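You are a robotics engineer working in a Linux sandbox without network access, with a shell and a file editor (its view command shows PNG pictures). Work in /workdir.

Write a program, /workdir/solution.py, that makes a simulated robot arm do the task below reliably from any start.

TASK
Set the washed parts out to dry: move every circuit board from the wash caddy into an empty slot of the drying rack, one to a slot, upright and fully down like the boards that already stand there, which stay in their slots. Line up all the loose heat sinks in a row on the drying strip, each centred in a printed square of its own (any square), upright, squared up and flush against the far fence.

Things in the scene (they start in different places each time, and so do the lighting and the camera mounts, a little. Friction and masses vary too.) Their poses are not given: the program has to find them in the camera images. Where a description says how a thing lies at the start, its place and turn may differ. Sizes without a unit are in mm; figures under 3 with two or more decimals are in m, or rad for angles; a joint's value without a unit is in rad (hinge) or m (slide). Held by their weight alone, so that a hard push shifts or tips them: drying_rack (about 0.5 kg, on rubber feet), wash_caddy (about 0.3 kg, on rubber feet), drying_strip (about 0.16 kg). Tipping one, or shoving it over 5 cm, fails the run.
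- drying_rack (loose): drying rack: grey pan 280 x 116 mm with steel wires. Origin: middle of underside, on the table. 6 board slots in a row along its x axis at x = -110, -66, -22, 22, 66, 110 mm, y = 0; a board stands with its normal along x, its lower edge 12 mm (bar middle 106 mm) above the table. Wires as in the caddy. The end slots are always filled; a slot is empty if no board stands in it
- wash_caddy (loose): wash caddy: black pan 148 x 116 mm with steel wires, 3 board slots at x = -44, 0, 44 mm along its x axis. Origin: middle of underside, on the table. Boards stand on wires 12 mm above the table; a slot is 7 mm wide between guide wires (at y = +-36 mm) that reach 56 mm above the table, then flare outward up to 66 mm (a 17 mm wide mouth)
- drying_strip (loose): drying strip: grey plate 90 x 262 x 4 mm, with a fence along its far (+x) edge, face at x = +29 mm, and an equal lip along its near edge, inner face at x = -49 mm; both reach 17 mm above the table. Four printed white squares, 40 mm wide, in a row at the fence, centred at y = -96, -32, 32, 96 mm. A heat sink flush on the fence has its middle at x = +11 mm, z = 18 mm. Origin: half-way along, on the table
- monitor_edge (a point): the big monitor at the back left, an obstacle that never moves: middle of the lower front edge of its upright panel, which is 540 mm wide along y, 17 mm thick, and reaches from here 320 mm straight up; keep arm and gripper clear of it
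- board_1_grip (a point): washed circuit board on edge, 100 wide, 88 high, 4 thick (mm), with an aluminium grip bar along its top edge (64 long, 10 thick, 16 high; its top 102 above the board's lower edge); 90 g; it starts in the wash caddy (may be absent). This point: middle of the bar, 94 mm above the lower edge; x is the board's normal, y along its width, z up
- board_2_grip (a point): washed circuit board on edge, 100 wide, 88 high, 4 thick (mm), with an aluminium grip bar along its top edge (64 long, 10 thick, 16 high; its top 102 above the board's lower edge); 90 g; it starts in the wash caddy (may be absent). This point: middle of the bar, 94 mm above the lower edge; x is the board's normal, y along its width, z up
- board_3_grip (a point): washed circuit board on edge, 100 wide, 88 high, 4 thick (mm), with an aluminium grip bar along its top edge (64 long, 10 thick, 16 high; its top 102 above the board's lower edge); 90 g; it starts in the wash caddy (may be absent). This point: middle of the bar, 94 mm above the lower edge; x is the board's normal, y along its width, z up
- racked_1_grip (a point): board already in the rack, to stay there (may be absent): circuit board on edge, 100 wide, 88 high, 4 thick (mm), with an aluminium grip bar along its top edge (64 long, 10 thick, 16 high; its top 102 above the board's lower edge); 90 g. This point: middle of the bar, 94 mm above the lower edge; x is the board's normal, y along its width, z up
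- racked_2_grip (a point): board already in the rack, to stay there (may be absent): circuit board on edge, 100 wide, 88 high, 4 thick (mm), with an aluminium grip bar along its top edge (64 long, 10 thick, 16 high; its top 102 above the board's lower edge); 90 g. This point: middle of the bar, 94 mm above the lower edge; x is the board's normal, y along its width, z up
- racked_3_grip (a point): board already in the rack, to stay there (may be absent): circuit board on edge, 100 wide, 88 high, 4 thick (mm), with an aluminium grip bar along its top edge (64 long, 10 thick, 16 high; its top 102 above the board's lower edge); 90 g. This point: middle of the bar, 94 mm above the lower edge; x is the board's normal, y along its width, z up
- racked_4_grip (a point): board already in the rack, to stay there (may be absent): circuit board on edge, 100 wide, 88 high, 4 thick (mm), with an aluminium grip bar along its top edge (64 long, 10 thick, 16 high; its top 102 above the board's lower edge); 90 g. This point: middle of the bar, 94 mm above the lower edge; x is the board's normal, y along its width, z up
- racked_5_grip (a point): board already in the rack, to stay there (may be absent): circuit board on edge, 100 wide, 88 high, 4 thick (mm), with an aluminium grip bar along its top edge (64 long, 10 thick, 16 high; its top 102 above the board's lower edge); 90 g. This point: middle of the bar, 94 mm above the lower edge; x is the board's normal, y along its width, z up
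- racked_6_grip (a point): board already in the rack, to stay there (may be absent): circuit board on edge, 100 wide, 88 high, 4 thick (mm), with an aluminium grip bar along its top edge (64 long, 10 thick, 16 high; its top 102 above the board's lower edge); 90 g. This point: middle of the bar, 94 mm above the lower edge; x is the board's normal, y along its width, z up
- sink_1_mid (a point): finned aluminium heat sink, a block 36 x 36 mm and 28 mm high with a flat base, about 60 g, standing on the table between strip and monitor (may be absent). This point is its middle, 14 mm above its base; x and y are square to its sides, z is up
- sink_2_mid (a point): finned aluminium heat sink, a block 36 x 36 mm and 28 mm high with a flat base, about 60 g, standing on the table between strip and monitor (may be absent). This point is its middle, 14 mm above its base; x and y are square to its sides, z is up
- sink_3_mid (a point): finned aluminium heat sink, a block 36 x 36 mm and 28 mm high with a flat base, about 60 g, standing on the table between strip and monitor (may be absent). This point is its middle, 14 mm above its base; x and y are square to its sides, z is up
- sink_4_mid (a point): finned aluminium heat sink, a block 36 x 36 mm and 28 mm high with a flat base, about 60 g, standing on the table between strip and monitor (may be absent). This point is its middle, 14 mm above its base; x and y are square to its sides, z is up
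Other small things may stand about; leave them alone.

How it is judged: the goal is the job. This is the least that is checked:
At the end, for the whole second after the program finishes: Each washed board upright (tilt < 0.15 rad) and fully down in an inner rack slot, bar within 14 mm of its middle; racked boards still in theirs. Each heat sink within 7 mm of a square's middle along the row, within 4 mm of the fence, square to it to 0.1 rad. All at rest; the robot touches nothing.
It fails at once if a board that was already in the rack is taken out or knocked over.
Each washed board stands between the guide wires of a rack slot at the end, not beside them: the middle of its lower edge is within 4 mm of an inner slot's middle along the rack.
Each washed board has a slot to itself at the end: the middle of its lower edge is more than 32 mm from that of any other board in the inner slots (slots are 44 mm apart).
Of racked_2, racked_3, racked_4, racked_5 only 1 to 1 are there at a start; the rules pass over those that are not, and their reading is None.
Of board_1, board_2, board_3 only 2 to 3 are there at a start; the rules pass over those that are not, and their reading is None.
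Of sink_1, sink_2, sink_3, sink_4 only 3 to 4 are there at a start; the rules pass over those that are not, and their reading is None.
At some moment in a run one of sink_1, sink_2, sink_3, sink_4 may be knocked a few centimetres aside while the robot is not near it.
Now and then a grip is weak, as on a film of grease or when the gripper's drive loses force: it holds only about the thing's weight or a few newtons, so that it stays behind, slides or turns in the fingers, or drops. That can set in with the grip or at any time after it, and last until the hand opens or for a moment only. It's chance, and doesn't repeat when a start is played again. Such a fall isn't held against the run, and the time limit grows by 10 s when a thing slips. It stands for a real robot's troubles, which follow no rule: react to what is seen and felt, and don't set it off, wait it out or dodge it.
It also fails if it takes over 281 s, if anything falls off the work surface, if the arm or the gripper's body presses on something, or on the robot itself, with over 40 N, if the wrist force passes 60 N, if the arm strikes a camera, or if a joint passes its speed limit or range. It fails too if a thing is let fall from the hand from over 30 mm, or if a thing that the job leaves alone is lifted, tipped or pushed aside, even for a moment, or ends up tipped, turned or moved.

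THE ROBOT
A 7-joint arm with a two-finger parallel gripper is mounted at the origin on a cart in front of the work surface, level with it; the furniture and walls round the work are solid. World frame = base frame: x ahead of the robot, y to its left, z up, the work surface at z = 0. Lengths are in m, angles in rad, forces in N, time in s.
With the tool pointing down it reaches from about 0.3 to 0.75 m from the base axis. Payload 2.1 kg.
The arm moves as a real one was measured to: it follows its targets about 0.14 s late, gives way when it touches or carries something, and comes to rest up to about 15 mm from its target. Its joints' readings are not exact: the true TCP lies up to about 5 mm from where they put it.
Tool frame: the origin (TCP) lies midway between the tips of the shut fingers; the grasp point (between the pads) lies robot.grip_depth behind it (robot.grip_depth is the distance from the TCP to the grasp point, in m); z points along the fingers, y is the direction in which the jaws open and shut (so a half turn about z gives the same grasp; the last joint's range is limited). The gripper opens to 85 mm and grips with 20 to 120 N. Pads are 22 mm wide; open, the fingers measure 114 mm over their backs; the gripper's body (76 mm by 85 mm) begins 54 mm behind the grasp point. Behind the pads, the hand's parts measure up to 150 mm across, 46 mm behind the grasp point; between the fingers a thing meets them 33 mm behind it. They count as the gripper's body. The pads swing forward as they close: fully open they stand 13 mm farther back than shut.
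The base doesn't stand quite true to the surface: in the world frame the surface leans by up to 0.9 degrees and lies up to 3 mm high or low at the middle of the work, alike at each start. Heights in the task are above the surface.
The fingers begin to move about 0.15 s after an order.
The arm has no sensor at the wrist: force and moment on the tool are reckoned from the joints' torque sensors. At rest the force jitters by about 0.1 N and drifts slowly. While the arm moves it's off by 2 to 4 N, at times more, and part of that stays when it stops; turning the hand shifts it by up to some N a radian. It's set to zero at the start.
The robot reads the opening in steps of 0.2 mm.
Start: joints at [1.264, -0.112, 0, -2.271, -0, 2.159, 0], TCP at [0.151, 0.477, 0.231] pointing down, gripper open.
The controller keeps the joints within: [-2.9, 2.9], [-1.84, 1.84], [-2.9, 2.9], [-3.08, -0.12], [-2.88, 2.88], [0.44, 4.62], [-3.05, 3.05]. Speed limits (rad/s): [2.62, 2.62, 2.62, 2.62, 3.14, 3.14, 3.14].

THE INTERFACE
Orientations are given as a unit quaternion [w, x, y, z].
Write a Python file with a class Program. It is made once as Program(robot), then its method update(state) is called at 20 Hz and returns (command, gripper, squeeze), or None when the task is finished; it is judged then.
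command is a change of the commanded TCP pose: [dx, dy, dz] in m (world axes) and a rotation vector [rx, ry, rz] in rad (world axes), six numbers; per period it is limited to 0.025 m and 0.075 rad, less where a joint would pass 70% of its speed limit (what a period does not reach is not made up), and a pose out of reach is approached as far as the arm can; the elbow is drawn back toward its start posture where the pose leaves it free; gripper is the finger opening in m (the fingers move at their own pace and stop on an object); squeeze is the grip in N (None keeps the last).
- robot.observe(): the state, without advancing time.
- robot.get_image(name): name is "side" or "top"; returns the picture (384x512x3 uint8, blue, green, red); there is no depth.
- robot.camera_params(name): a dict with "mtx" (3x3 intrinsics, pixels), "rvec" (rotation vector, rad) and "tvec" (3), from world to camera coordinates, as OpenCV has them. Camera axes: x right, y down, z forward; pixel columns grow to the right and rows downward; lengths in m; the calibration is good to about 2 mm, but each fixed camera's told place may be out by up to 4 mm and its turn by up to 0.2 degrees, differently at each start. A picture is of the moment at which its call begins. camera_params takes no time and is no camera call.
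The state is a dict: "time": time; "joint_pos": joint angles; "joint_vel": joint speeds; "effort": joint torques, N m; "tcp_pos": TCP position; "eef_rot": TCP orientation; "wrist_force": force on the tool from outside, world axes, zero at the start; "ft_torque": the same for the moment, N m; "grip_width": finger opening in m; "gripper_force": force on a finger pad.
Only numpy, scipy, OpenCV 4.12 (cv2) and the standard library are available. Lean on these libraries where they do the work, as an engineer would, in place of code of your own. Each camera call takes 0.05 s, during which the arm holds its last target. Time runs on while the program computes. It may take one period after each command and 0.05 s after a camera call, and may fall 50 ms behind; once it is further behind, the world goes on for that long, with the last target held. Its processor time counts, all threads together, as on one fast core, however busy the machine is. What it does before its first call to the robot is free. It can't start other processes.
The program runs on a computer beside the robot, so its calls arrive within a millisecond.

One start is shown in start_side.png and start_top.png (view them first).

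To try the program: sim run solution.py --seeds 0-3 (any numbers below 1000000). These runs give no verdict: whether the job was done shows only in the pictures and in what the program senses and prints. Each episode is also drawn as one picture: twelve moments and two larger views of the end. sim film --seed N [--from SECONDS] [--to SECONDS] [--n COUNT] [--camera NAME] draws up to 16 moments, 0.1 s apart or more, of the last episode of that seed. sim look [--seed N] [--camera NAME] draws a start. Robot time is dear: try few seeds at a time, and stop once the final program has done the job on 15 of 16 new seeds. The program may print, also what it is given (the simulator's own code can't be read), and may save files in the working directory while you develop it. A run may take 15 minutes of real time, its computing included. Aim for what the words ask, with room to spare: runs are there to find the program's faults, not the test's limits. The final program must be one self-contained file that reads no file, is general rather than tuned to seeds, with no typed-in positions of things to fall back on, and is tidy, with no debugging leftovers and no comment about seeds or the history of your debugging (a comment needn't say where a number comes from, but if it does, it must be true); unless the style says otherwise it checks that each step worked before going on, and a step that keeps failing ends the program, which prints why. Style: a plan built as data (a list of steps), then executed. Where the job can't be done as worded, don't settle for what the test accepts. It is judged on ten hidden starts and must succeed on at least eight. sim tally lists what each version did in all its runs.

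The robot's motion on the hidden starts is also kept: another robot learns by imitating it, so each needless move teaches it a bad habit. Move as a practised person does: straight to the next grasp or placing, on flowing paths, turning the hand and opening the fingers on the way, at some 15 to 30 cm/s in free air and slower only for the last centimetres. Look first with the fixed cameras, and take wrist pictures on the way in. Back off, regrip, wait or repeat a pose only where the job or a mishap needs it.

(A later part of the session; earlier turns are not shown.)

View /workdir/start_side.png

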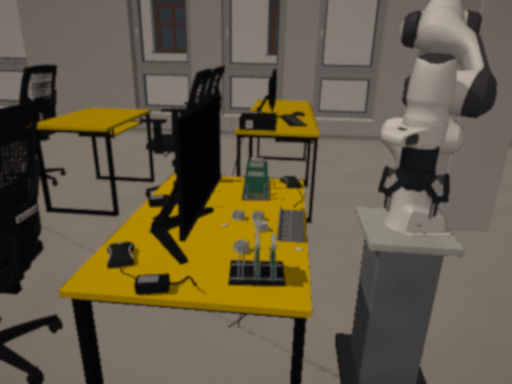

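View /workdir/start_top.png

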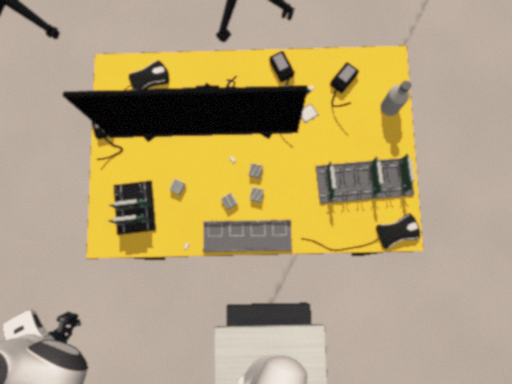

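```bash
cd /workdir && wc -l solution.py && sed -n 1,520p solution.py
```

```bash
cd /workdir && sed -n '521,$p' solution.py | head -c 29000
```

```text
1198 solution.py
"""Set washed circuit boards into the drying rack and line up heat sinks on the drying strip.

The scene is measured in the top camera's picture by fitting the outlines of the known shapes.
A plan (a list of steps) is built from it and executed, and rebuilt when a look shows a change.
All poses are in the top camera's version of the world; the dark cap on the robot's wrist,
seen in the same pictures, ties the arm's readings to it.
"""
import itertools
from collections import Counter, deque, namedtuple

import cv2
import numpy as np
from scipy.spatial.transform import Rotation

# ---------------------------------------------------------------- sizes (m, rad, s, N)
PAN_HEIGHT = 0.006
WIRE_TOP = 0.066
BAR_TOP = 0.114                  # of a board that stands in a slot
RACK_SIZE, CADDY_SIZE, STRIP_SIZE = (0.280, 0.116), (0.148, 0.116), (0.090, 0.262)
RACK_SLOTS = (-0.110, -0.066, -0.022, 0.022, 0.066, 0.110)
CADDY_SLOTS = (-0.044, 0.0, 0.044)
SQUARES = (-0.096, -0.032, 0.032, 0.096)
PLATE_TOP, FENCE_TOP = 0.004, 0.017
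FLUSH_X = 0.011                  # middle of a sink at the fence, in the strip's frame
PLATE_X = -0.010                 # middle of the plate, in the strip's frame
SINK_WIDTH, SINK_HEIGHT = 0.036, 0.028
BAR_THICKNESS = 0.010

GRASP_DEPTH = 0.018              # middle of the pads, behind the TCP
BOARD_GRIP_Z = 0.089             # TCP height that puts the pads on the bar of a standing board
SINK_GRIP_Z = 0.009              # TCP height above the base of a gripped sink
BOARD_OPENING, SINK_OPENING = 0.030, 0.060
SQUEEZE = 50.0
SLOT_TRIM = -0.002               # along the rack; evens out the sideways force felt on insertion

PERIOD = 0.05
CRUISE, CLIMB, TURN_RATE = 0.27, 0.19, 1.1
MAX_TRIES = 4                    # failures in a row of one kind of step
MAX_STEPS = 48
LOOKOUT = np.array([0.27, 0.35, 0.20])   # TCP position at which the arm hides nothing on the table

# Modified Denavit-Hartenberg parameters (a, d, alpha) of the arm.
DH = [(0, 0.333, 0), (0, 0, -np.pi / 2), (0, 0.316, np.pi / 2), (0.0825, 0, np.pi / 2),
      (-0.0825, 0.384, -np.pi / 2), (0, 0, np.pi / 2), (0.088, 0, np.pi / 2)]


class Mishap(Exception):
    """A step did not work; the message says why."""


class Retry(Mishap):
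    """A mishap after which it is still known where everything is."""


# ---------------------------------------------------------------- geometry
def rot_z(angle):
    c, s = np.cos(angle), np.sin(angle)
    return np.array([[c, -s, 0], [s, c, 0], [0, 0, 1.0]])


def wrap(angle, period):
    return (angle + period / 2) % period - period / 2


def cuboid(size, low, high, x=0.0):
    """Corners of a box that is centred on (x, 0)."""
    return np.array(list(itertools.product((x - size[0] / 2, x + size[0] / 2),
                                           (-size[1] / 2, size[1] / 2), (low, high))))


def mesh(xs, ys, z):
    return np.stack(np.meshgrid(xs, ys, [z], indexing="ij"), axis=-1)[:, :, 0]


def place(points, pose):
    """Points given in the frame of a pose (x, y, yaw), in the world."""
    return np.asarray(points) @ rot_z(pose[2]).T + [pose[0], pose[1], 0]


def compose(pose, x, y=0.0, yaw=0.0):
    return np.r_[place([x, y, 0], pose)[:2], pose[2] + yaw]


def relative(pose, frame):
    return np.r_[(np.subtract(pose[:2], frame[:2]) @ rot_z(frame[2])[:2, :2]), pose[2] - frame[2]]


def distance(a, b):
    return np.hypot(a[0] - b[0], a[1] - b[1])


def block(pose, size, height):
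    """An upright box as a row: x, y, yaw, half sizes, and the height of its top (or bottom)."""
    return [pose[0], pose[1], pose[2], size[0] / 2, size[1] / 2, height]


def gap(a, b):
    """Sideways separation of blocks (broadcast), negative where they overlap."""
    dx, dy = b[..., 0] - a[..., 0], b[..., 1] - a[..., 1]
    c, s = abs(np.cos(a[..., 2] - b[..., 2])), abs(np.sin(a[..., 2] - b[..., 2]))
    gaps = []
    for p, q in ((a, b), (b, a)):
        ux, uy = np.cos(p[..., 2]), np.sin(p[..., 2])
        gaps.append(abs(dx * ux + dy * uy) - p[..., 3] - q[..., 3] * c - q[..., 4] * s)
        gaps.append(abs(dy * ux - dx * uy) - p[..., 4] - q[..., 3] * s - q[..., 4] * c)
    return np.max(gaps, axis=0)


def link_frames(joints):
    frame, frames = np.eye(4), []
    for (a, d, alpha), q in zip(DH, joints):
        c, s, ca, sa = np.cos(q), np.sin(q), np.cos(alpha), np.sin(alpha)
        frame = frame @ np.array([[c, -s, 0, a], [s * ca, c * ca, -sa, -sa * d],
                                  [s * sa, c * sa, ca, ca * d], [0, 0, 0, 1]])
        frames.append(frame)
    return np.array(frames)


def hand_blocks(poses, opening, load=()):
    """The hand's parts at TCP poses (x, y, z, yaw, pitch), as blocks with the heights of their bottoms."""
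    finger = opening / 2 + 0.0075
    parts = np.array([block((0, finger, 0), (0.022, 0.015), 0.0),
                      block((0, -finger, 0), (0.022, 0.015), 0.0),
                      block((0, 0, 0), (0.036, opening + 0.060), 0.036),          # finger links
                      block((0, 0, 0), (0.040, 0.112 + 0.45 * opening), 0.052),   # knuckles
                      block((0, 0, 0), (0.076, 0.085), 0.070),                    # body
                      block((0, 0, 0), (0.076, 0.085), 0.115),
                      block((0, 0, 0), (0.096, 0.096), 0.160),                    # flange
                      block((0, 0, 0), (0.096, 0.096), 0.260),                    # wrist
                      block((0.046, -0.046, -np.pi / 4), (0.056, 0.056), 0.190),  # the flange's handle
                      *load])
    length = np.r_[0.020, 0.020, 0.016, 0.030, 0.045, 0.045, 0.100, 0.100, 0.040, np.zeros(len(load))]
    x, y, z, yaw, pitch = np.atleast_2d(poses).T[:, :, None]
    cos, sin = np.cos(pitch), np.sin(pitch)
    ahead = parts[:, 0] * cos + (parts[:, 5] + length / 2) * sin
    blocks = np.tile(parts, (len(x), 1, 1))
    blocks[..., 0] = x + np.cos(yaw) * ahead - np.sin(yaw) * parts[:, 1]
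    blocks[..., 1] = y + np.sin(yaw) * ahead + np.cos(yaw) * parts[:, 1]
    blocks[..., 2] += yaw
    blocks[..., 3] = parts[:, 3] * cos + length / 2 * abs(sin)
    blocks[..., 5] = z + parts[:, 5] * cos - parts[:, 3] * abs(sin)
    return blocks


def clearance(poses, opening, obstacles, load=()):
    """For each TCP pose, the least sideways gap between the hand's parts and obstacles that reach up to them."""
    hand, obstacles = hand_blocks(poses, opening, load)[:, :, None], np.array(obstacles)
    return np.where(hand[..., 5] < obstacles[:, 5] + 0.002, gap(hand, obstacles), 1.0).min((1, 2))


# ---------------------------------------------------------------- pictures
class Camera:
    def __init__(self, params):
        self.matrix = np.asarray(params["mtx"], float)
        self.rotation = cv2.Rodrigues(np.asarray(params["rvec"], float))[0]
        self.translation = np.ravel(params["tvec"])
        self.centre = -self.rotation.T @ self.translation

    def project(self, points):
        q = (np.asarray(points) @ self.rotation.T + self.translation) @ self.matrix.T
        return q[..., :2] / q[..., 2:]

    def raised(self, point, height):
        """The point at a height that lies on the line of sight to another point."""
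        return point + (self.centre - point) * (height - point[..., 2:]) / (self.centre[2] - point[..., 2:])

    def draw(self, mask, points, margin=0):
        """Mark in a mask the convex outline of points, grown by a margin in pixels."""
        hull = cv2.convexHull(np.int32(self.project(points) * 16))
        cv2.fillConvexPoly(mask, hull, 1, shift=4)
        if margin:
            cv2.polylines(mask, [hull], True, 1, 2 * margin, shift=4)


def sample(image, pixels):
    """Values of an image at an array of pixel positions."""
    pixels = np.float32(pixels)
    flat = pixels if pixels.ndim == 3 else pixels.reshape(1, -1, 2)
    values = cv2.remap(image, flat, None, cv2.INTER_LINEAR, borderMode=cv2.BORDER_REPLICATE)
    return values.reshape(pixels.shape[:-1] + image.shape[2:])


class Picture:
    """One image, with the colour measures the fits use and a mask of what the arm hides."""

    def __init__(self, camera, image, joints):
        self.camera, self.image = camera, np.float32(image)
        self.frames = link_frames(joints)
        self.blue, self.green, self.red = cv2.split(self.image)
        yellow = (self.red + self.green) / 2 - self.blue
        table = self.image[::4, ::4][yellow[::4, ::4] > 0.8 * np.percentile(yellow[::4, ::4], 97)]
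        blue, green, red = np.median(table, axis=0)
        self.light = (green + red) / 2
        self.yellow = yellow / (self.light - blue)      # 1 on the lit table, 0 on grey things
        self.hidden = self._arm_mask()

    def _arm_mask(self):
        origin, axis = self.frames[:, :3, 3], self.frames[:, :3, 2]
        limbs = [(origin[1], origin[2], 0.095), (origin[3] + 0.05 * axis[3], origin[3] - 0.05 * axis[3], 0.085),
                 (origin[3], (origin[3] + origin[4]) / 2, 0.085),
                 ((origin[3] + origin[4]) / 2, origin[4] - 0.08 * axis[5], 0.065),
                 (origin[4] - 0.08 * axis[5], origin[4] + 0.01 * axis[5], 0.062),
                 (origin[6] - 0.05 * axis[6], origin[6] + 0.08 * axis[6], 0.058),
                 (origin[6] + 0.08 * axis[6], origin[6] + 0.08 * axis[6] + self.frames[6, :3, :2] @ [0.05, 0.05], 0.045),
                 (origin[6] + 0.21 * axis[6] - 0.04 * self.frames[6, :3, 1],
                  origin[6] + 0.21 * axis[6] + 0.04 * self.frames[6, :3, 1], 0.045),
                 (origin[6] + 0.08 * axis[6], origin[6] + 0.26 * axis[6], 0.048)]
        mask = np.zeros(self.image.shape[:2], np.uint8)
        for start, end, radius in limbs:
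            points = np.linspace(start, end, 6)
            depths = (points - self.camera.centre) @ self.camera.rotation[2]
            for pixel, depth in zip(self.camera.project(points), depths):
                cv2.circle(mask, (int(pixel[0]), int(pixel[1])), int(self.camera.matrix[0, 0] * radius / depth), 1, -1)
        return mask

    def shows(self, points):
        return not sample(self.hidden, self.camera.project(points)).any()

    def masking(self, shapes, margin):
        """The arm's mask with the outlines of further shapes added."""
        mask = self.hidden.copy()
        for points in shapes:
            self.camera.draw(mask, points, margin)
        return mask


def outline(camera, points):
    """Samples on the convex outline of points: weights that mix them, and outward pixel normals."""
    pixels = camera.project(points)
    hull = cv2.convexHull(np.float32(pixels), returnPoints=False).ravel()
    weights, normals = [], []
    for a, b in zip(hull, np.roll(hull, -1)):
        edge = pixels[b] - pixels[a]
        length = np.hypot(*edge)
        if length < 3.5:
            continue
        along = np.linspace(1.5, length - 1.5, int(length / 1.5)) / length
        weight = np.zeros((len(along), len(points)))
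        weight[:, a], weight[:, b] = 1 - along, along
        normal = np.array([edge[1], -edge[0]]) / length
        weights.append(weight)
        normals.append(np.tile(normal * np.sign(normal @ (pixels[a] - pixels.mean(0))), (len(along), 1)))
    return np.vstack(weights), np.vstack(normals)


Fit = namedtuple("Fit", "params support")
PROFILE = np.arange(-2.5, 2.6, 0.5)


def fit_outline(camera, feature, model, params, contrast, ignore=None, rounds=6, damping=100.0):
    """Adjust params until the outline of model(params) lies where the feature image rises outward.

    The support is the share of the outline at which such an edge was found close to it.
    """
    params = np.array(params, float)
    for _ in range(rounds):
        weights, normals = outline(camera, model(params))
        pixels = camera.project(weights @ model(params))
        profiles = sample(feature, pixels[:, None] + PROFILE[:, None] * normals[:, None])
        outside = profiles[:, -2:].mean(1)
        rise = outside - profiles[:, :2].mean(1)
        usable = rise > contrast
        if ignore is not None:
            usable &= sample(ignore, pixels) == 0
        if usable.sum() < 6:
            return Fit(params, 0.0)
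        covered = np.clip((outside[:, None] - profiles) / np.maximum(rise, contrast)[:, None], 0, 1)
        offsets = (covered.mean(1) - 0.5) * 0.5 * len(PROFILE)
        slopes = np.stack([((camera.project(weights @ model(params + 1e-4 * unit)) - pixels) * normals).sum(1)
                           for unit in np.eye(len(params))], axis=1) / 1e-4
        trust = weight = usable * np.clip(rise / np.percentile(rise[usable], 70), 0, 1) ** 2
        for _ in range(3):
            weighted = slopes.T * weight
            step = np.linalg.solve(weighted @ slopes + damping * np.eye(len(params)), weighted @ offsets)
            misfit = offsets - slopes @ step
            weight = trust / (1 + (misfit / 0.3) ** 2)
        params += step
    return Fit(params, float((usable & (abs(misfit) < 0.6)).mean()))


# ---------------------------------------------------------------- the scene
CELL = 0.003
GRID = mesh(np.arange(0.30, 0.99, CELL), np.arange(-0.60, 0.60, CELL), PAN_HEIGHT)
SINK = cuboid((SINK_WIDTH, SINK_WIDTH), 0, SINK_HEIGHT)
SINK_TOP = mesh(*[np.linspace(-0.011, 0.011, 12)] * 2, SINK_HEIGHT)
BOARD = np.vstack([cuboid((0.004, 0.100), 0.012, 0.100), cuboid((BAR_THICKNESS, 0.064), 0.098, BAR_TOP)])
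RACK = cuboid(RACK_SIZE, 0, PAN_HEIGHT)
CADDY = cuboid(CADDY_SIZE, 0, PAN_HEIGHT)
STRIP = np.vstack([cuboid(STRIP_SIZE, 0, PLATE_TOP, PLATE_X),
                   cuboid((0.001, STRIP_SIZE[1]), 0, FENCE_TOP, PLATE_X + STRIP_SIZE[0] / 2 - 0.0005)])
_AROUND = np.linspace(0, 2 * np.pi, 14, endpoint=False)
WRIST_CAP = np.c_[0.088 + 0.0338 * np.cos(_AROUND), 0.0729 - 0.0076 * np.cos(_AROUND), 0.0333 * np.sin(_AROUND)]


def find_rectangle(occupied, size, yaws):
    """The pose of the rectangle that best fits a free-standing patch in a map on GRID."""
    inner = (int(size[1] / CELL) | 1, int(size[0] / CELL) | 1)
    outer = (inner[0] + 8, inner[1] + 8)
    best = (-1.0, None)
    for yaw in yaws:
        turn = cv2.getRotationMatrix2D((occupied.shape[1] / 2, occupied.shape[0] / 2), -np.degrees(yaw), 1)
        turned = cv2.warpAffine(occupied, turn, occupied.shape[::-1], borderValue=1)
        inside = cv2.boxFilter(turned, -1, inner, normalize=False)
        ring = cv2.boxFilter(turned, -1, outer, normalize=False) - inside
        _, score, _, peak = cv2.minMaxLoc(inside / np.prod(inner) - ring / (np.prod(outer) - np.prod(inner)))
        if score > best[0]:
            column, row = cv2.invertAffineTransform(turn) @ [*peak, 1]
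            best = (score, np.r_[GRID[0, 0, :2] + CELL * np.array([row, column]), yaw])
    return best


def find_bar(picture, slot):
    """The pose of the bright grip bar of a board in a slot, and how much it stands out."""
    across, along = np.arange(-0.030, 0.0301, 0.001), np.arange(-0.070, 0.0701, 0.002)
    patch = sample(picture.blue, picture.camera.project(place(mesh(across, along, BAR_TOP), slot))) / picture.light
    mean = cv2.blur(patch, (29, 5))
    ridge = (mean[10:-10] - np.maximum(mean[:-20], mean[20:]))[:, 16:-16]
    row, column = np.add(np.unravel_index(ridge.argmax(), ridge.shape), (10, 16))

    def middle(profile, positions):
        weight = np.clip((profile - profile.min()) / np.ptp(profile) - 0.55, 0, 0.3)
        return weight @ positions / weight.sum()

    rows = slice(row - 10, row + 11)
    x = middle(patch[rows, column - 12:column + 13].mean(1), across[rows])
    y = middle(patch[row - 1:row + 2].mean(0), along)
    return compose(slot, x, y), ridge.max()


def cap_offset(picture, guess):
    """Where the camera sees the wrist, less where the joint readings put it (x, y), or None."""
    frame = picture.frames[5]
    rim = WRIST_CAP @ frame[:3, :3].T + frame[:3, 3]
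    fit = fit_outline(picture.camera, picture.green / picture.light, lambda p: rim + [p[0], p[1], 0],
                      guess, 0.15, rounds=10)
    return fit.params if fit.support > 0.55 and np.hypot(*fit.params) < 0.02 else None


def board_in_hand(picture, pose, behind):
    """How a held board has moved in the fingers (along the bar, downward, turn), from the side picture.

    pose is the TCP's; behind are the shapes of the other boards. None if the board cannot be made out.
    """
    grasp_point = np.array([0, 0, GRASP_DEPTH])
    plate = cuboid((0.100, 0.004), 0.012 - BOARD_GRIP_Z, 0.100 - BOARD_GRIP_Z) - grasp_point

    def model(p):
        moved = Rotation.from_rotvec([0, p[2], 0]).apply(plate) + grasp_point + [p[0], 0, -p[1]]
        return moved @ rot_z(pose[3]).T + pose[:3]

    greyness = (picture.red - picture.green) / (picture.red + picture.green + 10)
    ignore = np.zeros_like(picture.hidden)
    for points in behind:
        picture.camera.draw(ignore, points, 2)
    best = Fit(None, 0.25)
    for drop, turn in itertools.product((0.0, 0.016), (0.0, -0.25, 0.25, -0.5, 0.5)):
        fit = fit_outline(picture.camera, greyness, model, [0, drop, turn], 0.12, ignore, rounds=4, damping=30.0)
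        if fit.support > best.support + (0.0 if best.params is None else 0.08):
            best = fit
    return best.params


class StripReader:
    """Finds sinks on the strip. Both are grey, so it goes by what has changed since the strip was empty."""

    STEP = 0.0015
    POINTS = mesh(np.arange(-0.095, 0.085, STEP), np.arange(-0.180, 0.180, STEP), PLATE_TOP)
    YAWS = np.arange(-6, 6) * np.pi / 24

    def __init__(self, picture, strip, darkest_metal):
        x, y = self.POINTS[..., 0], self.POINTS[..., 1]
        self.outside = np.maximum(abs(x - PLATE_X) - STRIP_SIZE[0] / 2, abs(y) - STRIP_SIZE[1] / 2)
        lines = np.min([abs(np.maximum(abs(x - 0.009), abs(y - middle)) - 0.019) for middle in SQUARES], axis=0)
        self.marked = (lines < 0.005) | (abs(x - PLATE_X) > 0.033)      # printed lines, fence and lip
        self.plain = (self.outside < -0.01) & ~self.marked
        empty = sample(picture.image, picture.camera.project(place(self.POINTS, strip)))
        self.empty, self.plate = empty.mean(2), np.median(empty[self.plain], axis=0)
        self.darkest_metal = darkest_metal
        window = mesh(*[np.arange(-19, 20) * self.STEP] * 2, 0)
        squares = [np.clip((0.0205 - abs(window @ rot_z(yaw)).max(2)) / self.STEP + 0.5, 0, 1) for yaw in self.YAWS]
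        self.templates = [np.float32(square / square.sum()) for square in squares]

    def evidence(self, picture, strip):
        """For each point: how strongly it shows a sink (-1 to 1), and whether the arm hides or shades it."""
        pixels = picture.camera.project(place(self.POINTS, strip))
        colour, on_table = sample(picture.image, pixels), sample(picture.yellow, pixels) > 0.25
        gains = colour.mean(2) / self.empty
        exposure = np.median(np.r_[gains[self.plain & (abs(gains - 1) < 0.05)], 1.0])
        colour /= exposure
        grey, level = colour.mean(2), self.plate.mean()

        shade = cv2.morphologyEx(np.uint8(gains < 0.95 * exposure), cv2.MORPH_OPEN, np.ones((15, 15)))
        count, patches = cv2.connectedComponents(shade)
        large = np.bincount(patches[on_table], minlength=count) * self.STEP ** 2 > 0.0008
        unsure = cv2.dilate(np.uint8(large[patches] & shade), np.ones((9, 9))) | sample(picture.hidden, pixels)

        tint = cv2.blur(colour - grey[..., None] * np.float32(self.plate / level), (5, 5))
        tint = np.linalg.norm(tint, axis=2) * np.where(self.marked, 0.5, 1.0)
        # Printed lines are thinner than a pixel, and come and go as the strip shifts.
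        faded = grey - np.clip(grey, np.minimum(self.empty, level), np.maximum(self.empty, level + 12))
        change = np.where(self.marked, faded, grey - self.empty)
        change = np.sqrt(cv2.blur(change ** 2, (5, 5)).clip(0) + (2.5 * tint) ** 2)
        sink = np.clip((change - 5.5) / 3, np.where(self.marked, -0.5, -1), 1)
        # Shadows are darker than any sink, or else wide and smooth.
        smooth = cv2.blur(grey ** 2, (7, 7)) - cv2.blur(grey, (7, 7)) ** 2 < 3.0 ** 2
        deep = cv2.morphologyEx(np.uint8(grey < min(level - 15, self.darkest_metal - 3)), cv2.MORPH_OPEN, np.ones((3, 3)))
        wide = cv2.morphologyEx(np.uint8(smooth & (sink > -0.5)), cv2.MORPH_OPEN, np.ones((17, 17)))
        shadow = (cv2.dilate(deep, np.ones((5, 5))) & (grey < level) | cv2.dilate(wide, np.ones((9, 9)))) > 0
        sink[shadow] = np.minimum(sink[shadow], -0.3)
        beside = np.where(on_table, -1.0, 0.5) * (self.outside > 0.006)
        return np.float32(np.where(self.outside < -0.006, sink, beside) * (unsure == 0)), unsure

    def read(self, picture, strip, lined):
        """The lined-up squares that have lost their sink, those that cannot be judged,
        and the poses of other sinks on the strip, the likeliest first."""
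        evidence, unsure = self.evidence(picture, strip)
        scores = np.array([cv2.filter2D(evidence, -1, template) for template in self.templates])
        scores -= 0.08 * abs(self.YAWS)[:, None, None]
        scores[:, self.outside > 0] = -np.inf
        unsure = cv2.blur(np.float32(unsure), (27, 27)) > 0.1
        middles = picture.camera.raised(place(self.POINTS, strip), PLATE_TOP + SINK_HEIGHT / 2)
        local = (middles - [strip[0], strip[1], 0]) @ rot_z(strip[2])
        vacated, unjudged = [], []
        for index in lined:
            off = np.hypot(local[..., 0] - FLUSH_X, local[..., 1] - SQUARES[index])
            there, nearby = scores[abs(self.YAWS) < 0.2][:, off < 0.004].max(), scores[:, off < 0.025].max()
            print("    square", index, round(there, 2), round(nearby, 2), unsure[off < 0.004].any())
            if unsure[off < 0.004].any():
                unjudged.append(index)
            elif there < max(0.0, nearby - 0.35):
                vacated.append(index)
                continue
            scores[:, off < 0.034] = -np.inf
        strays = []
        while scores.max() > 0.2:
            turn, row, column = np.unravel_index(scores.argmax(), scores.shape)
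            if not unsure[row, column]:
                strays.append(compose(strip, *local[row, column, :2], self.YAWS[turn]))
                print("    stray", scores.max(), local[row, column, :2], self.YAWS[turn])
            scores[:, np.linalg.norm(local - local[row, column], axis=2) < 0.034] = -np.inf
        return vacated, unjudged, strays


class Scene:
    """What is known of the things on the table; each look updates the parts that are in view."""

    def __init__(self, picture):
        self.grid = picture.camera.project(GRID)
        occupied = np.float32(sample(picture.yellow, self.grid) < 0.3)
        poses = []
        for name, size, yaw in (("rack", RACK_SIZE, np.pi / 2), ("caddy", CADDY_SIZE, 0), ("strip", STRIP_SIZE, 0)):
            score, pose = find_rectangle(occupied, size, yaw + np.arange(-0.5, 0.51, 0.05))
            if score < 0.6:
                raise Mishap(f"the {name} was not found")
            poses.append(pose)
        self.rack, self.caddy, self.strip = poses[0], poses[1], compose(poses[2], -PLATE_X)
        self.monitor = self._find_monitor(picture)
        self.washed = {}         # caddy slot -> pose of the board's bar
        self.racked = {}         # rack slot -> pose of the board's bar
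        self.lined = set()       # squares that hold their sink
        self.toppled = None      # pose of a loose sink that is not upright, x along its short side
        self.upside_down = False     # whether that one stands on its fins
        self.doubtful = False    # whether the last look left the state of the strip unclear
        self.clutter = np.zeros_like(picture.hidden)
        self._fit_fixtures(picture, rounds=12)
        self._find_boards(picture)
        self.loose = self._find_table_sinks(picture)     # poses of the sinks that have to be lined up
        if not self.loose:
            raise Mishap("no heat sink was found")
        self.residents = set(self.racked)
        self.board_count, self.sink_count = len(self.washed) + len(self.racked), len(self.loose)
        tops = [sample(picture.green, picture.camera.project(place(SINK_TOP, pose))) for pose in self.loose]
        self.fin_brightness = np.mean(tops)
        self.reader = StripReader(picture, self.strip, np.percentile(tops, 5))
        parts = picture.masking(self._shapes() + [place(SINK, pose) for pose in self.loose], 3)
        self.clutter = np.uint8((picture.yellow < 0.3) & (parts == 0))
        self.clutter_points = GRID[sample(self.clutter, self.grid) > 0]

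    def _find_monitor(self, picture):
        """The panel as a block, from where its lower and upper edges fall on the table."""
        dark = np.uint8(sample(picture.image.max(axis=2), self.grid) < 0.33 * picture.light)
        _, labels, stats, _ = cv2.connectedComponentsWithStats(cv2.morphologyEx(dark, cv2.MORPH_OPEN, np.ones((9, 9))))
        panel = labels == 1 + stats[1:, cv2.CC_STAT_AREA].argmax()
        panel &= panel.sum(0) > 0.9 * np.median(panel.sum(0)[panel.any(0)])
        columns = np.flatnonzero(panel.any(0))
        eye = picture.camera.centre
        near = GRID[0, 0, 0] + CELL * (np.median(panel.argmax(0)[columns]) - 0.5) - eye[0]
        far = near + CELL * np.median(panel.sum(0)[columns])
        scale = min(1.0, (0.320 * far + 0.017 * eye[2]) / (far - near) / eye[2])
        right = eye[1] + (GRID[0, columns[0], 1] - eye[1]) * scale
        return block((eye[0] + near * scale + 0.0085, right + 0.26, 0), (0.017, 0.56), eye[2] * (1 - scale) + 0.33)

    def board_shapes(self):
        return [place(BOARD, pose) for pose in (*self.washed.values(), *self.racked.values())]

    def _shapes(self):
        return self.board_shapes() + [place(RACK, self.rack), place(CADDY, self.caddy), place(STRIP, self.strip)]

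    def _fit_fixtures(self, picture, rounds):
        slots = [compose(self.rack, x) for x in RACK_SLOTS] + [compose(self.caddy, x) for x in CADDY_SLOTS]
        ignore = picture.masking([place(BOARD, pose) for pose in slots], 2)
        for name, shape in (("rack", RACK), ("caddy", CADDY), ("strip", STRIP)):
            fit = fit_outline(picture.camera, picture.yellow, lambda p: place(shape, p), getattr(self, name),
                              0.25, ignore, rounds)
            if fit.support > (0.3 if picture.shows(place(shape, fit.params)) else 0.6):
                setattr(self, name, fit.params)

    def _find_boards(self, picture):
        for boards, holder, slots in ((self.washed, self.caddy, CADDY_SLOTS), (self.racked, self.rack, RACK_SLOTS)):
            for index, x in enumerate(slots):
                if picture.shows(place(BOARD, compose(holder, x))):
                    pose, contrast = find_bar(picture, compose(holder, x))
                    boards.pop(index, None)
                    if contrast > 0.11:
                        boards[index] = pose

    def _find_table_sinks(self, picture):
        known = picture.masking(self._shapes(), 1) | self.clutter
        grey = np.uint8((picture.yellow < 0.3) & (picture.blue > 0.3 * picture.light) & (known == 0))
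        patches = sample(grey, self.grid) * np.uint8(GRID[..., 0] < self.monitor[0])
```

```text
        sinks = []
        while True:
            _, radius, _, (column, row) = cv2.minMaxLoc(cv2.distanceTransform(patches, cv2.DIST_L2, 5))
            if radius * CELL < 0.013:
                return sinks
            if radius * CELL > 0.028:
                cv2.floodFill(patches, None, (column, row), 0)
                continue
            cv2.circle(patches, (column, row), int(0.026 / CELL), 0, -1)
            x, y, _ = picture.camera.raised(GRID[row, column], SINK_HEIGHT / 2)
            fit = max((fit_outline(picture.camera, picture.yellow, lambda p: place(SINK, p), [x, y, yaw], 0.25, known,
                                   damping=3.0) for yaw in (-0.52, 0.0, 0.52)), key=lambda f: f.support)
            if fit.support > 0.4 and picture.shows(place(SINK, fit.params)):
                sinks.append(fit.params)

    def update(self, picture):
        self._fit_fixtures(picture, rounds=4)
        self._find_boards(picture)
        vacated, unjudged, strays = self.reader.read(picture, self.strip, self.lined)
        self.lined -= set(vacated)
        self.loose = [pose for pose in self.loose if not picture.shows(place(SINK, pose))]
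        self.update_table_sinks(picture)
        strays = [pose for pose in strays if all(distance(pose, other) > 0.03 for other in self.loose)]
        missing = self.missing_sinks()
        self.doubtful = bool(unjudged) or (missing > 0 and len(strays) != missing)
        self.loose += strays[:missing]

    def update_table_sinks(self, picture):
        seen = self._find_table_sinks(picture)
        unseen = [pose for pose in self.loose if (self.support(pose) or not picture.shows(place(SINK, pose)))
                  and all(distance(pose, other) > 0.02 for other in seen)]
        # A sink that turns up in a new place is the nearest of those that are out of view.
        new = [pose for pose in seen if all(distance(pose, other) > 0.02 for other in self.loose)]
        unseen.sort(key=lambda pose: -min((distance(pose, other) for other in new), default=0))
        self.loose = (seen + unseen)[:self.sink_count - len(self.lined)]

    def forget_moved_sinks(self, top, side):
        """Drop the sinks that the arm hides from above and in whose place the side camera sees bare table."""
        def bare(pose):
            blue, green, _ = sample(side.image, side.camera.project(place(cuboid((0.016, 0.016), 0.008, 0.016), pose))).T
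            return (blue < 0.3 * green - 10).mean() > 0.5
        self.loose = [pose for pose in self.loose if top.shows(place(SINK, pose)) or not bare(pose)]

    def find_toppled_sink(self, picture):
        """A sink that is not upright shows a bright flat face, or an oblong outline."""
        self.toppled = None
        for pose in self.loose:
            top = sample(picture.green, picture.camera.project(place(SINK_TOP, pose)))
            oblong = 0.0
            if not self.support(pose):
                fit = fit_outline(picture.camera, picture.yellow, lambda p: place(cuboid(p[3:], 0, 0.032), p),
                                  [*pose, 0.034, 0.034], 0.25, picture.masking(self._shapes(), 1), 10, 3.0)
                pose, oblong = fit.params[:3], fit.params[3] - fit.params[4]
            print("    shape", pose, oblong, top.mean() / self.fin_brightness)
            if abs(oblong) > 0.006 or top.mean() > 1.3 * self.fin_brightness:
                self.toppled = compose(pose, 0, 0, np.pi / 2 * (oblong > 0))
                self.upside_down = abs(oblong) <= 0.006 and not self.support(pose)

    def missing_sinks(self):
        return self.sink_count - len(self.lined) - len(self.loose)

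    def missing_boards(self):
        return self.board_count - len(self.washed) - len(self.racked)

    def slot(self, index):
        return compose(self.rack, RACK_SLOTS[index] + SLOT_TRIM)

    def square(self, index):
        return compose(self.strip, FLUSH_X, SQUARES[index])

    def askew(self):
        """The rack slots whose washed board does not stand properly between the wires."""
        offsets = {index: relative(bar, self.slot(index)) for index, bar in self.racked.items()}
        return [index for index, (across, along, _) in offsets.items()
                if index not in self.residents and (abs(across) > 0.009 or abs(along) > 0.011)]

    def obstacles(self):
        blocks = [block(self.rack, (RACK_SIZE[0] - 0.04, 0.08), WIRE_TOP), block(self.rack, RACK_SIZE, 0.012),
                  block(self.caddy, (CADDY_SIZE[0] - 0.04, 0.08), WIRE_TOP), block(self.caddy, CADDY_SIZE, 0.012),
                  block(compose(self.strip, 0.032), (0.006, STRIP_SIZE[1]), FENCE_TOP),
                  block(compose(self.strip, -0.052), (0.006, STRIP_SIZE[1]), FENCE_TOP)]
        blocks += [block(bar, (BAR_THICKNESS, 0.100), BAR_TOP) for bar in (*self.washed.values(), *self.racked.values())]
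        sinks = self.loose + [self.square(index) for index in self.lined]
        return blocks + [block(pose, (SINK_WIDTH, SINK_WIDTH), SINK_HEIGHT + PLATE_TOP) for pose in sinks]

    def surroundings(self, pose, radius=0.07):
        """Everything that the hand has to miss when it reaches down to the thing at a pose."""
        near = self.clutter_points[distance(self.clutter_points.T, pose) < radius]
        return ([other for other in self.obstacles() if distance(other, pose) > 0.006] + [self.monitor]
                + [block([x, y, 0], (CELL, CELL), 0.025) for x, y, _ in near])

    def support(self, pose):
        """The height of what a sink at a pose stands on."""
        x, y, _ = relative(pose, self.strip)
        return PLATE_TOP if abs(x - PLATE_X) < STRIP_SIZE[0] / 2 and abs(y) < STRIP_SIZE[1] / 2 else 0.0


# ---------------------------------------------------------------- motion
class Stroke:
    """A smooth change of pose (x, y, z, yaw, pitch); overlapping strokes add up to a flowing path."""

    def __init__(self, change, start, span, ramp, bow=0.0):
        self.change, self.start, self.bow = np.array(change, float), start, bow
        self.span, self.ramp = max(span, ramp), ramp     # span: the time it would take at top speed
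        self.end = start + self.span + ramp

    def at(self, time):
        def ramped(t):
            u = np.clip(t / self.ramp, 0, 1)
            return self.ramp * (u - np.sin(np.pi * u) / np.pi) / 2 + np.maximum(t - self.ramp, 0)
        time = np.asarray(time, float) - self.start
        done = (ramped(time) - ramped(time - self.span)) / self.span
        pose = np.multiply.outer(done, self.change)
        pose[..., 0] -= self.bow * 4 * done * (1 - done)
        return pose


def vertical(height, start, speed, ramp=0.4):
    return Stroke([0, 0, height, 0, 0], start, abs(height) / speed, ramp)


def attitude(pose):
    return Rotation.from_euler("ZYX", [pose[3], pose[4], np.pi])


class Arm:
    """Follows a sum of strokes, with feedback against the joints' friction."""

    LAG = 0.19
    GAINS = (1.1, 4.0, 0.06)     # proportional, integral, derivative
    REACH = np.repeat([0.08, 0.5], 3)    # of the integral; it also makes up for commands that were cut short
    FRICTION = np.array([0.003, 0.0025, 0.002, 0.002, 0.008, 0.002, 0.012])   # rad of lead per joint
    EXTRA_LAG = np.array([-0.045, 0.02, -0.045, 0.02, 0.0, 0.04, -0.025])     # s, beyond LAG

    def __init__(self, state):
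        self.state, self.clock = state, 0.0
        self.offset, self.wanted_offset = np.zeros(2), np.zeros(2)
        self.base, self.strokes = self.pose, []
        self.sent_position, self.sent_attitude = state["tcp_pos"].copy(), self._attitude()
        self.integral, self.error = np.zeros(6), np.zeros(6)
        self.forces, self.integrals = deque(maxlen=12), deque([self.integral], maxlen=7)
        self.commanded_at = -PERIOD
        self.long_period = False     # the next command will be held through a camera call

    def _attitude(self):
        return Rotation.from_quat(self.state["eef_rot"], scalar_first=True)

    @property
    def pose(self):
        yaw, pitch, _ = self._attitude().as_euler("ZYX")
        return np.r_[self.state["tcp_pos"] + np.r_[self.offset, 0], yaw, pitch]

    @property
    def goal(self):
        return self.base + sum(stroke.change for stroke in self.strokes)

    @property
    def remaining(self):
        """Time until the hand comes to rest."""
        return max([stroke.end + self.LAG for stroke in self.strokes], default=0.0) - self.clock

    def planned(self, time):
        return self.base + sum((stroke.at(time) for stroke in self.strokes), np.zeros(np.shape(time) + (5,)))

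    def sense(self, state):
        self.clock += min(state["time"] - self.state["time"], 2 * PERIOD)
        self.state = state

    def push(self):
        """The force on the hand beyond its recent level, which holds the sensing's bias."""
        if len(self.forces) < 6:
            return np.zeros(3)
        return self.state["wrist_force"] - np.median(list(self.forces)[:-3], axis=0)

    def halt(self):
        """Stop where the hand is, and ease off what it presses on."""
        self.base, self.strokes = self.pose, []
        self.integral = self.integrals[0]
        self.error[:] = 0

    def back_off(self):
        """Come to rest smoothly on the way, and rise clear of whatever is below."""
        past, now = self.planned([self.clock - PERIOD, self.clock])
        speed = (now - past) / PERIOD
        if speed[2] < 0:
            speed[2], now[2] = 0, self.pose[2] - 0.005
        self.base = now - speed * 0.45
        self.strokes = [Stroke(speed * 0.6, self.clock - 0.6, 0.6, 0.3),
                        vertical(max(0.0, 0.03 - 0.15 * speed[2]), self.clock, CLIMB, 0.2)]

    def command(self):
        for stroke in [s for s in self.strokes if s.end < self.clock - 0.4]:
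            self.base = self.base + stroke.change
            self.strokes.remove(stroke)
        self.forces.append(self.state["wrist_force"])
        self.integrals.append(self.integral)
        self.offset += np.clip(self.wanted_offset - self.offset, -0.0008, 0.0008)
        path = self.planned(self.clock - np.array([-PERIOD / 2 * self.long_period, 0.05, 0.15, self.LAG - 0.07, self.LAG, self.LAG + 0.07]))
        path[:, :2] -= self.offset
        due = path[3:].mean(0)
        error = np.r_[due[:3] - self.state["tcp_pos"], (attitude(due) * self._attitude().inv()).as_rotvec()]
        elapsed = max(self.clock - self.commanded_at, PERIOD)
        self.integral = np.clip(self.integral + self.GAINS[1] * PERIOD * error, -self.REACH, self.REACH)
        lead = self.GAINS[0] * error + self.integral + self.GAINS[2] * (error - self.error) / elapsed
        self.error, self.commanded_at, self.long_period = error, self.clock, False

        frames = link_frames(self.state["joint_pos"])
        axes = frames[:, :3, 2]
        jacobian = np.vstack([np.cross(axes, self.state["tcp_pos"] - frames[:, :3, 3]).T, axes.T])
        velocity = (path[1] - path[2]) / 0.1
        rates = np.linalg.pinv(jacobian) @ np.r_[velocity[:3], 0, 0, velocity[3]]
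        lead += jacobian @ (self.FRICTION * np.tanh(rates / 0.01) + self.EXTRA_LAG * rates)

        shift = path[0, :3] + lead[:3] - self.sent_position
        turn = (Rotation.from_rotvec(lead[3:]) * attitude(path[0]) * self.sent_attitude.inv()).as_rotvec()
        shift *= min(1, 0.0245 / (np.linalg.norm(shift) + 1e-9))
        turn *= min(1, 0.074 / (np.linalg.norm(turn) + 1e-9))
        self.sent_position = self.sent_position + shift
        self.sent_attitude = Rotation.from_rotvec(turn) * self.sent_attitude
        return np.r_[shift, turn]


def route(arm, scene, target, descent, opening, load=(), pitch=0.0):
    """Send the hand over the obstacles to a target (x, y, yaw), and down there.

    descent lists (height, speed) stages. Rising, crossing and sinking overlap as far as the
    obstacles allow. Returns the clock times at which the crossing begins and ends.
    """
    start = arm.goal
    change = np.r_[target[:2] - start[:2], 0, target[2] - start[3], pitch - start[4]]
    length = distance(target, start)
    span = max(length / CRUISE, abs(change[3]) / TURN_RATE, 2 * abs(change[4]) / TURN_RATE)
    obstacles = np.array(scene.obstacles() + [block((0, 0, 0), (4, 4), 0.010)])     # keep off the table, too
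    for bow in np.arange(0, 0.101, 0.02):
        crossing = Stroke(change, 0, span, 0.6 if length > 0.1 else 0.45, bow)
        times = np.arange(0, crossing.end + PERIOD, PERIOD)
        path = crossing.at(times) + start * [1, 1, 0, 1, 1]
        hand = hand_blocks(path, opening, load)
        room = gap(hand, np.array(scene.monitor)).min(1)
        if room.min() >= min(0.02, room[0], room[-1]) - 0.002:
            break
    close = gap(hand[:, :, None], obstacles) < 0.009
    floor = np.where(close, obstacles[:, 5] - hand[:, :, None, 5] + 0.012, 0).max((1, 2))
    lever = [1, 1, 0, 0.05, 0.1]
    floor[np.linalg.norm((path - path[0]) * lever, axis=1) < 0.002] = 0
    floor[np.linalg.norm((path - path[-1]) * lever, axis=1) < 0.002] = 0

    top = max(floor.max() + 0.008, start[2], descent[0][0])
    rise = vertical(top - start[2], 0, CLIMB)
    delays = np.arange(0, rise.end + PERIOD, PERIOD / 2)
    heights = start[2] + rise.at(delays[:, None] + times)[..., 2]
    delay = delays[(heights >= floor).all(1).argmax()]

    stages, height, begin = [], top, 0.0
    for level, speed in descent:
        stages.append(vertical(level - height, begin, speed))
        height, begin = level, begin + stages[-1].span
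    begins = np.arange(max(0, crossing.end - stages[0].end), crossing.end + PERIOD, PERIOD / 2)
    heights = start[2] + rise.at(delay + times)[..., 2] + sum(s.at(times - begins[:, None])[..., 2] for s in stages)
    begin = max(delay + begins[(heights >= floor).all(1).argmax()], rise.span)

    for stroke, after in [(rise, 0), (crossing, delay)] + [(stage, begin) for stage in stages]:
        arm.strokes.append(Stroke(stroke.change, arm.clock + after + stroke.start, stroke.span, stroke.ramp, stroke.bow))
    return arm.clock + delay + arm.LAG, arm.clock + delay + crossing.end + arm.LAG


# ---------------------------------------------------------------- the plan
Step = namedtuple("Step", "action target")


def make_plan(scene, first=None):
    """The steps that remain. Boards and sinks take turns: the way back from the rack passes the
    sinks, and while the arm is at the caddy or the rack the top camera can see them."""
    if scene.toppled is not None:
        return [Step("pick_toppled_sink", scene.toppled), Step("roll_sink", None), Step("inspect", None)]

    free_slots = [index for index in range(1, len(RACK_SLOTS) - 1) if index not in scene.racked]
    boards = [[Step("pick_board", scene.racked[slot]), Step("rack_board", slot)] for slot in scene.askew()]
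    boards += [[Step("pick_board", scene.washed[source]), Step("rack_board", slot)]
               for source, slot in zip(sorted(scene.washed, reverse=True), free_slots)]

    # Sinks astray on the strip may be in the way: they go first, and none is moved while one is unaccounted for.
    loose = [] if scene.missing_sinks() else sorted(scene.loose, key=lambda pose: (not scene.support(pose), pose[1]))
    free_squares, sinks = [index for index in range(len(SQUARES)) if index not in scene.lined], []
    for number, pose in enumerate(loose):
        spare = len(free_squares) - (len(loose) - number)
        choices = free_squares if scene.support(pose) else free_squares[:spare + 1]
        square = min(choices, key=lambda index: distance(scene.square(index), pose))
        free_squares.remove(square)
        sinks.append([Step("pick_sink", pose), Step("line_up_sink", square)])

    first = first or ("sink" if len(sinks) > len(boards) else "board")
    turns = (sinks, boards) if first == "sink" else (boards, sinks)
    jobs = [job for pair in itertools.zip_longest(*turns, fillvalue=[]) for job in pair]
    return [step for job in jobs for step in job] + [Step("inspect", None)]


def plan_fits(plan, scene):
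    """Whether the picks that are left in a plan are just the ones the scene calls for."""
    needed = [step for step in make_plan(scene) if step.action.startswith("pick")]
    planned = [step for step in plan if step.action.startswith("pick")]
    return len(needed) == len(planned) and all(
        any(a.action == b.action and distance(a.target, b.target) < 0.008 for b in planned) for a in needed)


def choose_sink_grasp(scene, sink):
    """The TCP pose and finger opening with room to spare and the least turn to the strip.

    In a tight spot the hand may also lean, open less, and take the sink higher up or off centre.
    """
    others = [other for other in scene.surroundings(sink) if gap(np.array(other), np.r_[sink, 0, 0]) < 0.15]
    others = others or [scene.monitor]
    turns = wrap(sink[2] - scene.strip[2], np.pi / 2) + np.pi / 2 * np.arange(-1, 2)
    turn, lean, lift, aside = np.array(list(itertools.product(turns, (0, -0.22, 0.22), (0, 0.008), (0, -0.009, 0.009)))).T
    yaw = scene.strip[2] + turn
    poses = np.c_[sink[0] + aside * np.cos(yaw), sink[1] + aside * np.sin(yaw),
                  scene.support(sink) + SINK_GRIP_Z + lift, yaw, lean]
    awkwardness = 0.0015 * abs(turn) + 0.016 * abs(lean) + 0.4 * lift + 0.3 * abs(aside)
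    options = []
    for opening in (SINK_OPENING, 0.052, 0.045):
        room = np.minimum(clearance(poses, opening, others), min(0.009, (opening - SINK_WIDTH) / 2 + 0.002))
        cost = awkwardness - room - 0.1 * opening
        options.append((cost.min(), opening, room[cost.argmin()], poses[cost.argmin()]))
        if cost.argmin() in np.flatnonzero(room >= 0.009):
            break
    _, opening, room, pose = min(options)
    print("  grasp", pose, opening, room)
    if room < 0:
        raise Mishap("there is no room for the fingers round a sink")
    return pose, opening


# What is in the hand: its thickness, the TCP pose at the grasp, how far the hand can have risen for the
# part to drop back unmoved, and a function that enters it in the scene again in that case.
Grip = namedtuple("Grip", "thickness pose leeway restore")


class Program:
    def __init__(self, robot):
        self.robot = robot
        self.cameras = {name: Camera(robot.camera_params(name)) for name in ("top", "side")}
        self.arm = Arm(robot.observe())
        self.home = self.arm.pose[:3]
        self.opening = 0.085
        self.scene = None
        self.grip = None
        self.felt_weak = False       # the pads lost force at some time during this grip
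        self.sink_offset = None      # of the held sink's base from the TCP: along the pads, down, and its doubt
        self.roll_heading = None     # which way to roll a toppled sink; set once a sink has fallen
        self.roll_sense = 1          # 1 if that is toward the hand's -x, else -1
        self.failures = Counter()
        self.script = self.run()

    def update(self, state):
        self.arm.sense(state)
        try:
            next(self.script)
        except StopIteration:
            return None
        except Mishap as mishap:
            print(f"Stopped: {mishap}.")
            return None
        self.arm.sense(self.robot.observe())
        return self.arm.command(), self.opening, SQUEEZE

    def run(self):
        self.survey()
        plan = make_plan(self.scene)
        for _ in range(MAX_STEPS):
            step = plan.pop(0)
            print(f"{self.arm.state['time']:.1f} {step}")
            try:
                yield from getattr(self, step.action)(step.target)
            except Mishap as mishap:
                plan = yield from self.recover(step, plan, mishap)
                continue
            self.failures[step.action] = 0
            if step.action == "inspect":
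                self.check_all_found()
            if step.action in ("rack_board", "line_up_sink", "inspect") and not plan_fits(plan, self.scene):
                plan = make_plan(self.scene, first="sink" if step.action == "rack_board" else None)
                print("  new plan", len(plan))
            if not plan:
                if self.scene.washed:
                    raise Mishap("the rack has no empty slot left")
                print("All boards are racked and all heat sinks lined up.")
                return
        raise Mishap("parts keep ending up out of place")

    def check_all_found(self):
        if self.scene.missing_boards() > 0:
            raise Mishap("a board stands in no slot, and one that has fallen over cannot be picked up")
        if self.scene.missing_sinks():
            raise Mishap("a heat sink cannot be found")

    def recover(self, step, plan, mishap):
        """Stop after a failed step, and return the plan to go on with."""
        print(f"{step.action} failed: {mishap}.")
        self.failures[step.action] += 1
        self.arm.back_off()
        if self.opening == 0.0 and not self.grip:
            self.opening = max(BOARD_OPENING, self.arm.state["grip_width"] + 0.012)
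        yield from self.wait(0.45)
        self.arm.forces.clear()
        if self.grip and self.arm.state["grip_width"] < self.grip.thickness - 0.004:
            self.grip, self.opening = None, BOARD_OPENING
        if self.failures[step.action] >= MAX_TRIES:
            raise Mishap(f"{step.action} keeps failing: {mishap}")
        if self.grip and step.action == "line_up_sink":
            return [Step("put_sink_back", None), Step("inspect", None)]
        if self.grip:
            return [step] + plan
        if isinstance(mishap, Retry) and self.failures[step.action] == 1:
            return make_plan(self.scene, first="sink" if "sink" in step.action else "board")
        return [Step("inspect", None)]

    # ------------------------------------------------------------ sensing
    def picture(self, name):
        joints = self.robot.observe()["joint_pos"]
        return Picture(self.cameras[name], self.robot.get_image(name), joints)

    def picture_on_the_way(self, name):
        self.arm.long_period = True
        yield
        return self.picture(name)

    def survey(self):
        """Measure the scene from above, and line the side camera up with the top one at the rack."""
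        self.scene = Scene(self.picture("top"))
        side, pan = self.picture("side"), place(RACK, self.scene.rack)
        fit = fit_outline(side.camera, side.yellow, lambda p: pan + [p[0], 0, p[1]], [0, 0], 0.25, rounds=10)
        if fit.support > 0.25:
            side.camera.translation = side.camera.translation + side.camera.rotation @ [fit.params[0], 0, fit.params[1]]

    def calibrate(self):
        """Line the arm's readings up with the top camera, here and now; returns the picture."""
        top = yield from self.picture_on_the_way("top")
        offset = cap_offset(top, self.arm.wanted_offset)
        if offset is not None:
            self.arm.wanted_offset = offset
        return top

    def look(self):
        top = yield from self.picture_on_the_way("top")
        self.scene.update(top)
        return top

    def check_grip(self):
        if not self.grip:
            return
        grip, pose = self.grip, self.arm.pose
        self.felt_weak |= self.arm.state["gripper_force"] < SQUEEZE / 2
        if self.arm.state["grip_width"] < grip.thickness - 0.004:
            self.grip = None
            if distance(pose, grip.pose) < 0.008 and pose[2] < grip.pose[2] + grip.leeway:
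                grip.restore()
                raise Retry("the part slipped and stayed behind")
            if grip.thickness > BAR_THICKNESS:
                self.roll_heading = np.arctan2(*(grip.pose - self.arm.goal)[[1, 0]])     # it will have tipped forward
            raise Mishap("the part slipped and fell")

    def check_sink_stayed(self, top, sink):
        """Make sure, on the way to a sink, that it has not been knocked aside."""
        self.scene.update_table_sinks(top)
        yield from self.travel(self.arm.clock + 0.1)
        self.scene.forget_moved_sinks(top, (yield from self.picture_on_the_way("side")))
        if all(distance(sink, other) > 0.008 for other in self.scene.loose):
            raise (Mishap if self.scene.missing_sinks() else Retry)("the sink has been moved")

    # ------------------------------------------------------------ moves
    def wait(self, duration):
        end = self.arm.clock + duration
        while self.arm.clock < end - 1e-6:
            yield

    def travel(self, until):
        """Let the arm move through free air until a clock time."""
        while self.arm.clock < until:
            self.check_grip()
            if np.linalg.norm(self.arm.push()) > 20:
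                self.arm.halt()
                raise Mishap("the hand met something on its way")
            yield

    def descend(self, limit, early=0.0, height=-np.inf):
        """Let the arm go on down to its goal, or to a height; True if it stopped on something below it."""
        while self.arm.remaining > early and self.arm.pose[2] > height:
            self.check_grip()
            if self.arm.push()[2] > limit:
                self.arm.halt()
                return True
            yield
        return False

    def approach(self, grasp, last_stretch, opening, sink=None):
        """Fly the empty hand to a grasp, setting the fingers on the way."""
        descent = [(grasp[2] + last_stretch, CLIMB), (grasp[2], 0.08)]
        leaving, above = route(self.arm, self.scene, grasp[[0, 1, 3]], descent, opening, pitch=grasp[4])
        yield from self.travel(min(leaving + 0.25, above - 0.5))
        self.opening = opening
        yield from self.travel(above - 0.95)
        top = yield from self.calibrate()
        if sink is not None:
            yield from self.check_sink_stayed(top, sink)
        yield from self.travel(above - 0.2)
        if (yield from self.descend(8.0, early=0.15)):
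            raise Mishap("a finger landed on something")
        self.opening = 0.0

    def take_hold(self, thickness, leeway, restore, tolerance=0.004):
        end = self.arm.clock + 0.8
        while self.arm.state["gripper_force"] < 10 and self.arm.clock < end:
            yield
        yield
        width = self.arm.state["grip_width"]
        if abs(width - thickness) > tolerance:
            raise Mishap(f"the fingers closed to {1000 * width:.0f} mm")
        self.grip, self.felt_weak = Grip(min(width, thickness), self.arm.pose, leeway, restore), False

    def release(self, opening):
        """Open the fingers, and look round while they move."""
        self.opening, self.grip = opening, None
        end = self.arm.clock + 1.0
        yield from self.look()
        while self.arm.state["grip_width"] < opening - 0.006 and self.arm.clock < end:
            yield

    def straighten_board(self):
        """Make up for a turn or shift of the board in the fingers."""
        self.arm.long_period = True
        yield
        pose = self.arm.pose
        slip = board_in_hand(self.picture("side"), pose, self.scene.board_shapes())
        print("  in hand", slip)
        if slip is not None and (abs(slip[0]) > 0.010 or abs(slip[2]) > 0.1):
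            pitch = -slip[2]
            ahead = -slip[0] * np.cos(pitch) - (GRASP_DEPTH - slip[1]) * np.sin(pitch)
            change = np.r_[rot_z(self.arm.goal[3])[:2, 0] * ahead, 0, 0, pitch - self.arm.goal[4]]
            self.arm.strokes.append(Stroke(change, self.arm.clock, 0.45, 0.3))

    # ------------------------------------------------------------ steps
    def pick_board(self, planned):
        scene = self.scene
        boards, index = min(((boards, index) for boards in (scene.washed, scene.racked) for index in boards),
                            key=lambda found: distance(found[0][found[1]], planned))
        bar = boards[index]
        if boards is scene.washed:
            # The fingers set a leaning board upright, so they aim nearer the slot's middle than its bar is.
            lean = relative(bar, compose(scene.caddy, CADDY_SLOTS[index]))[0]
            x, y, yaw = compose(bar, -0.5 * lean, 0, np.pi / 2)
        else:
            x, y, yaw = compose(bar, 0, 0, -np.pi / 2)
        yield from self.approach(np.array([x, y, BOARD_GRIP_Z, yaw, 0]), 0.035, BOARD_OPENING)
        yield from self.look()
        yield from self.take_hold(BAR_THICKNESS, 0.075, lambda: boards.update({index: bar}))
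        boards.pop(index, None)

    def rack_board(self, index):
        slot, seated = self.scene.slot(index), self.grip.pose[2]
        if self.failures["rack_board"] and distance(self.arm.pose, slot) < 0.02:
            slot = compose(slot, 0.003 * (-1) ** self.failures["rack_board"])
        mouth = seated + WIRE_TOP - 0.012
        load = [block((0, 0, 0), (0.104, 0.012), -seated - 0.008)]    # with room for sliding in the fingers
        descent = [(mouth + 0.022, 0.15), (seated + 0.008, 0.075), (seated - 0.008, 0.025)]
        _, above = route(self.arm, self.scene, compose(slot, 0, 0, -np.pi / 2), descent, BAR_THICKNESS, load)
        yield from self.travel(above - 1.1)
        yield from self.calibrate(
```

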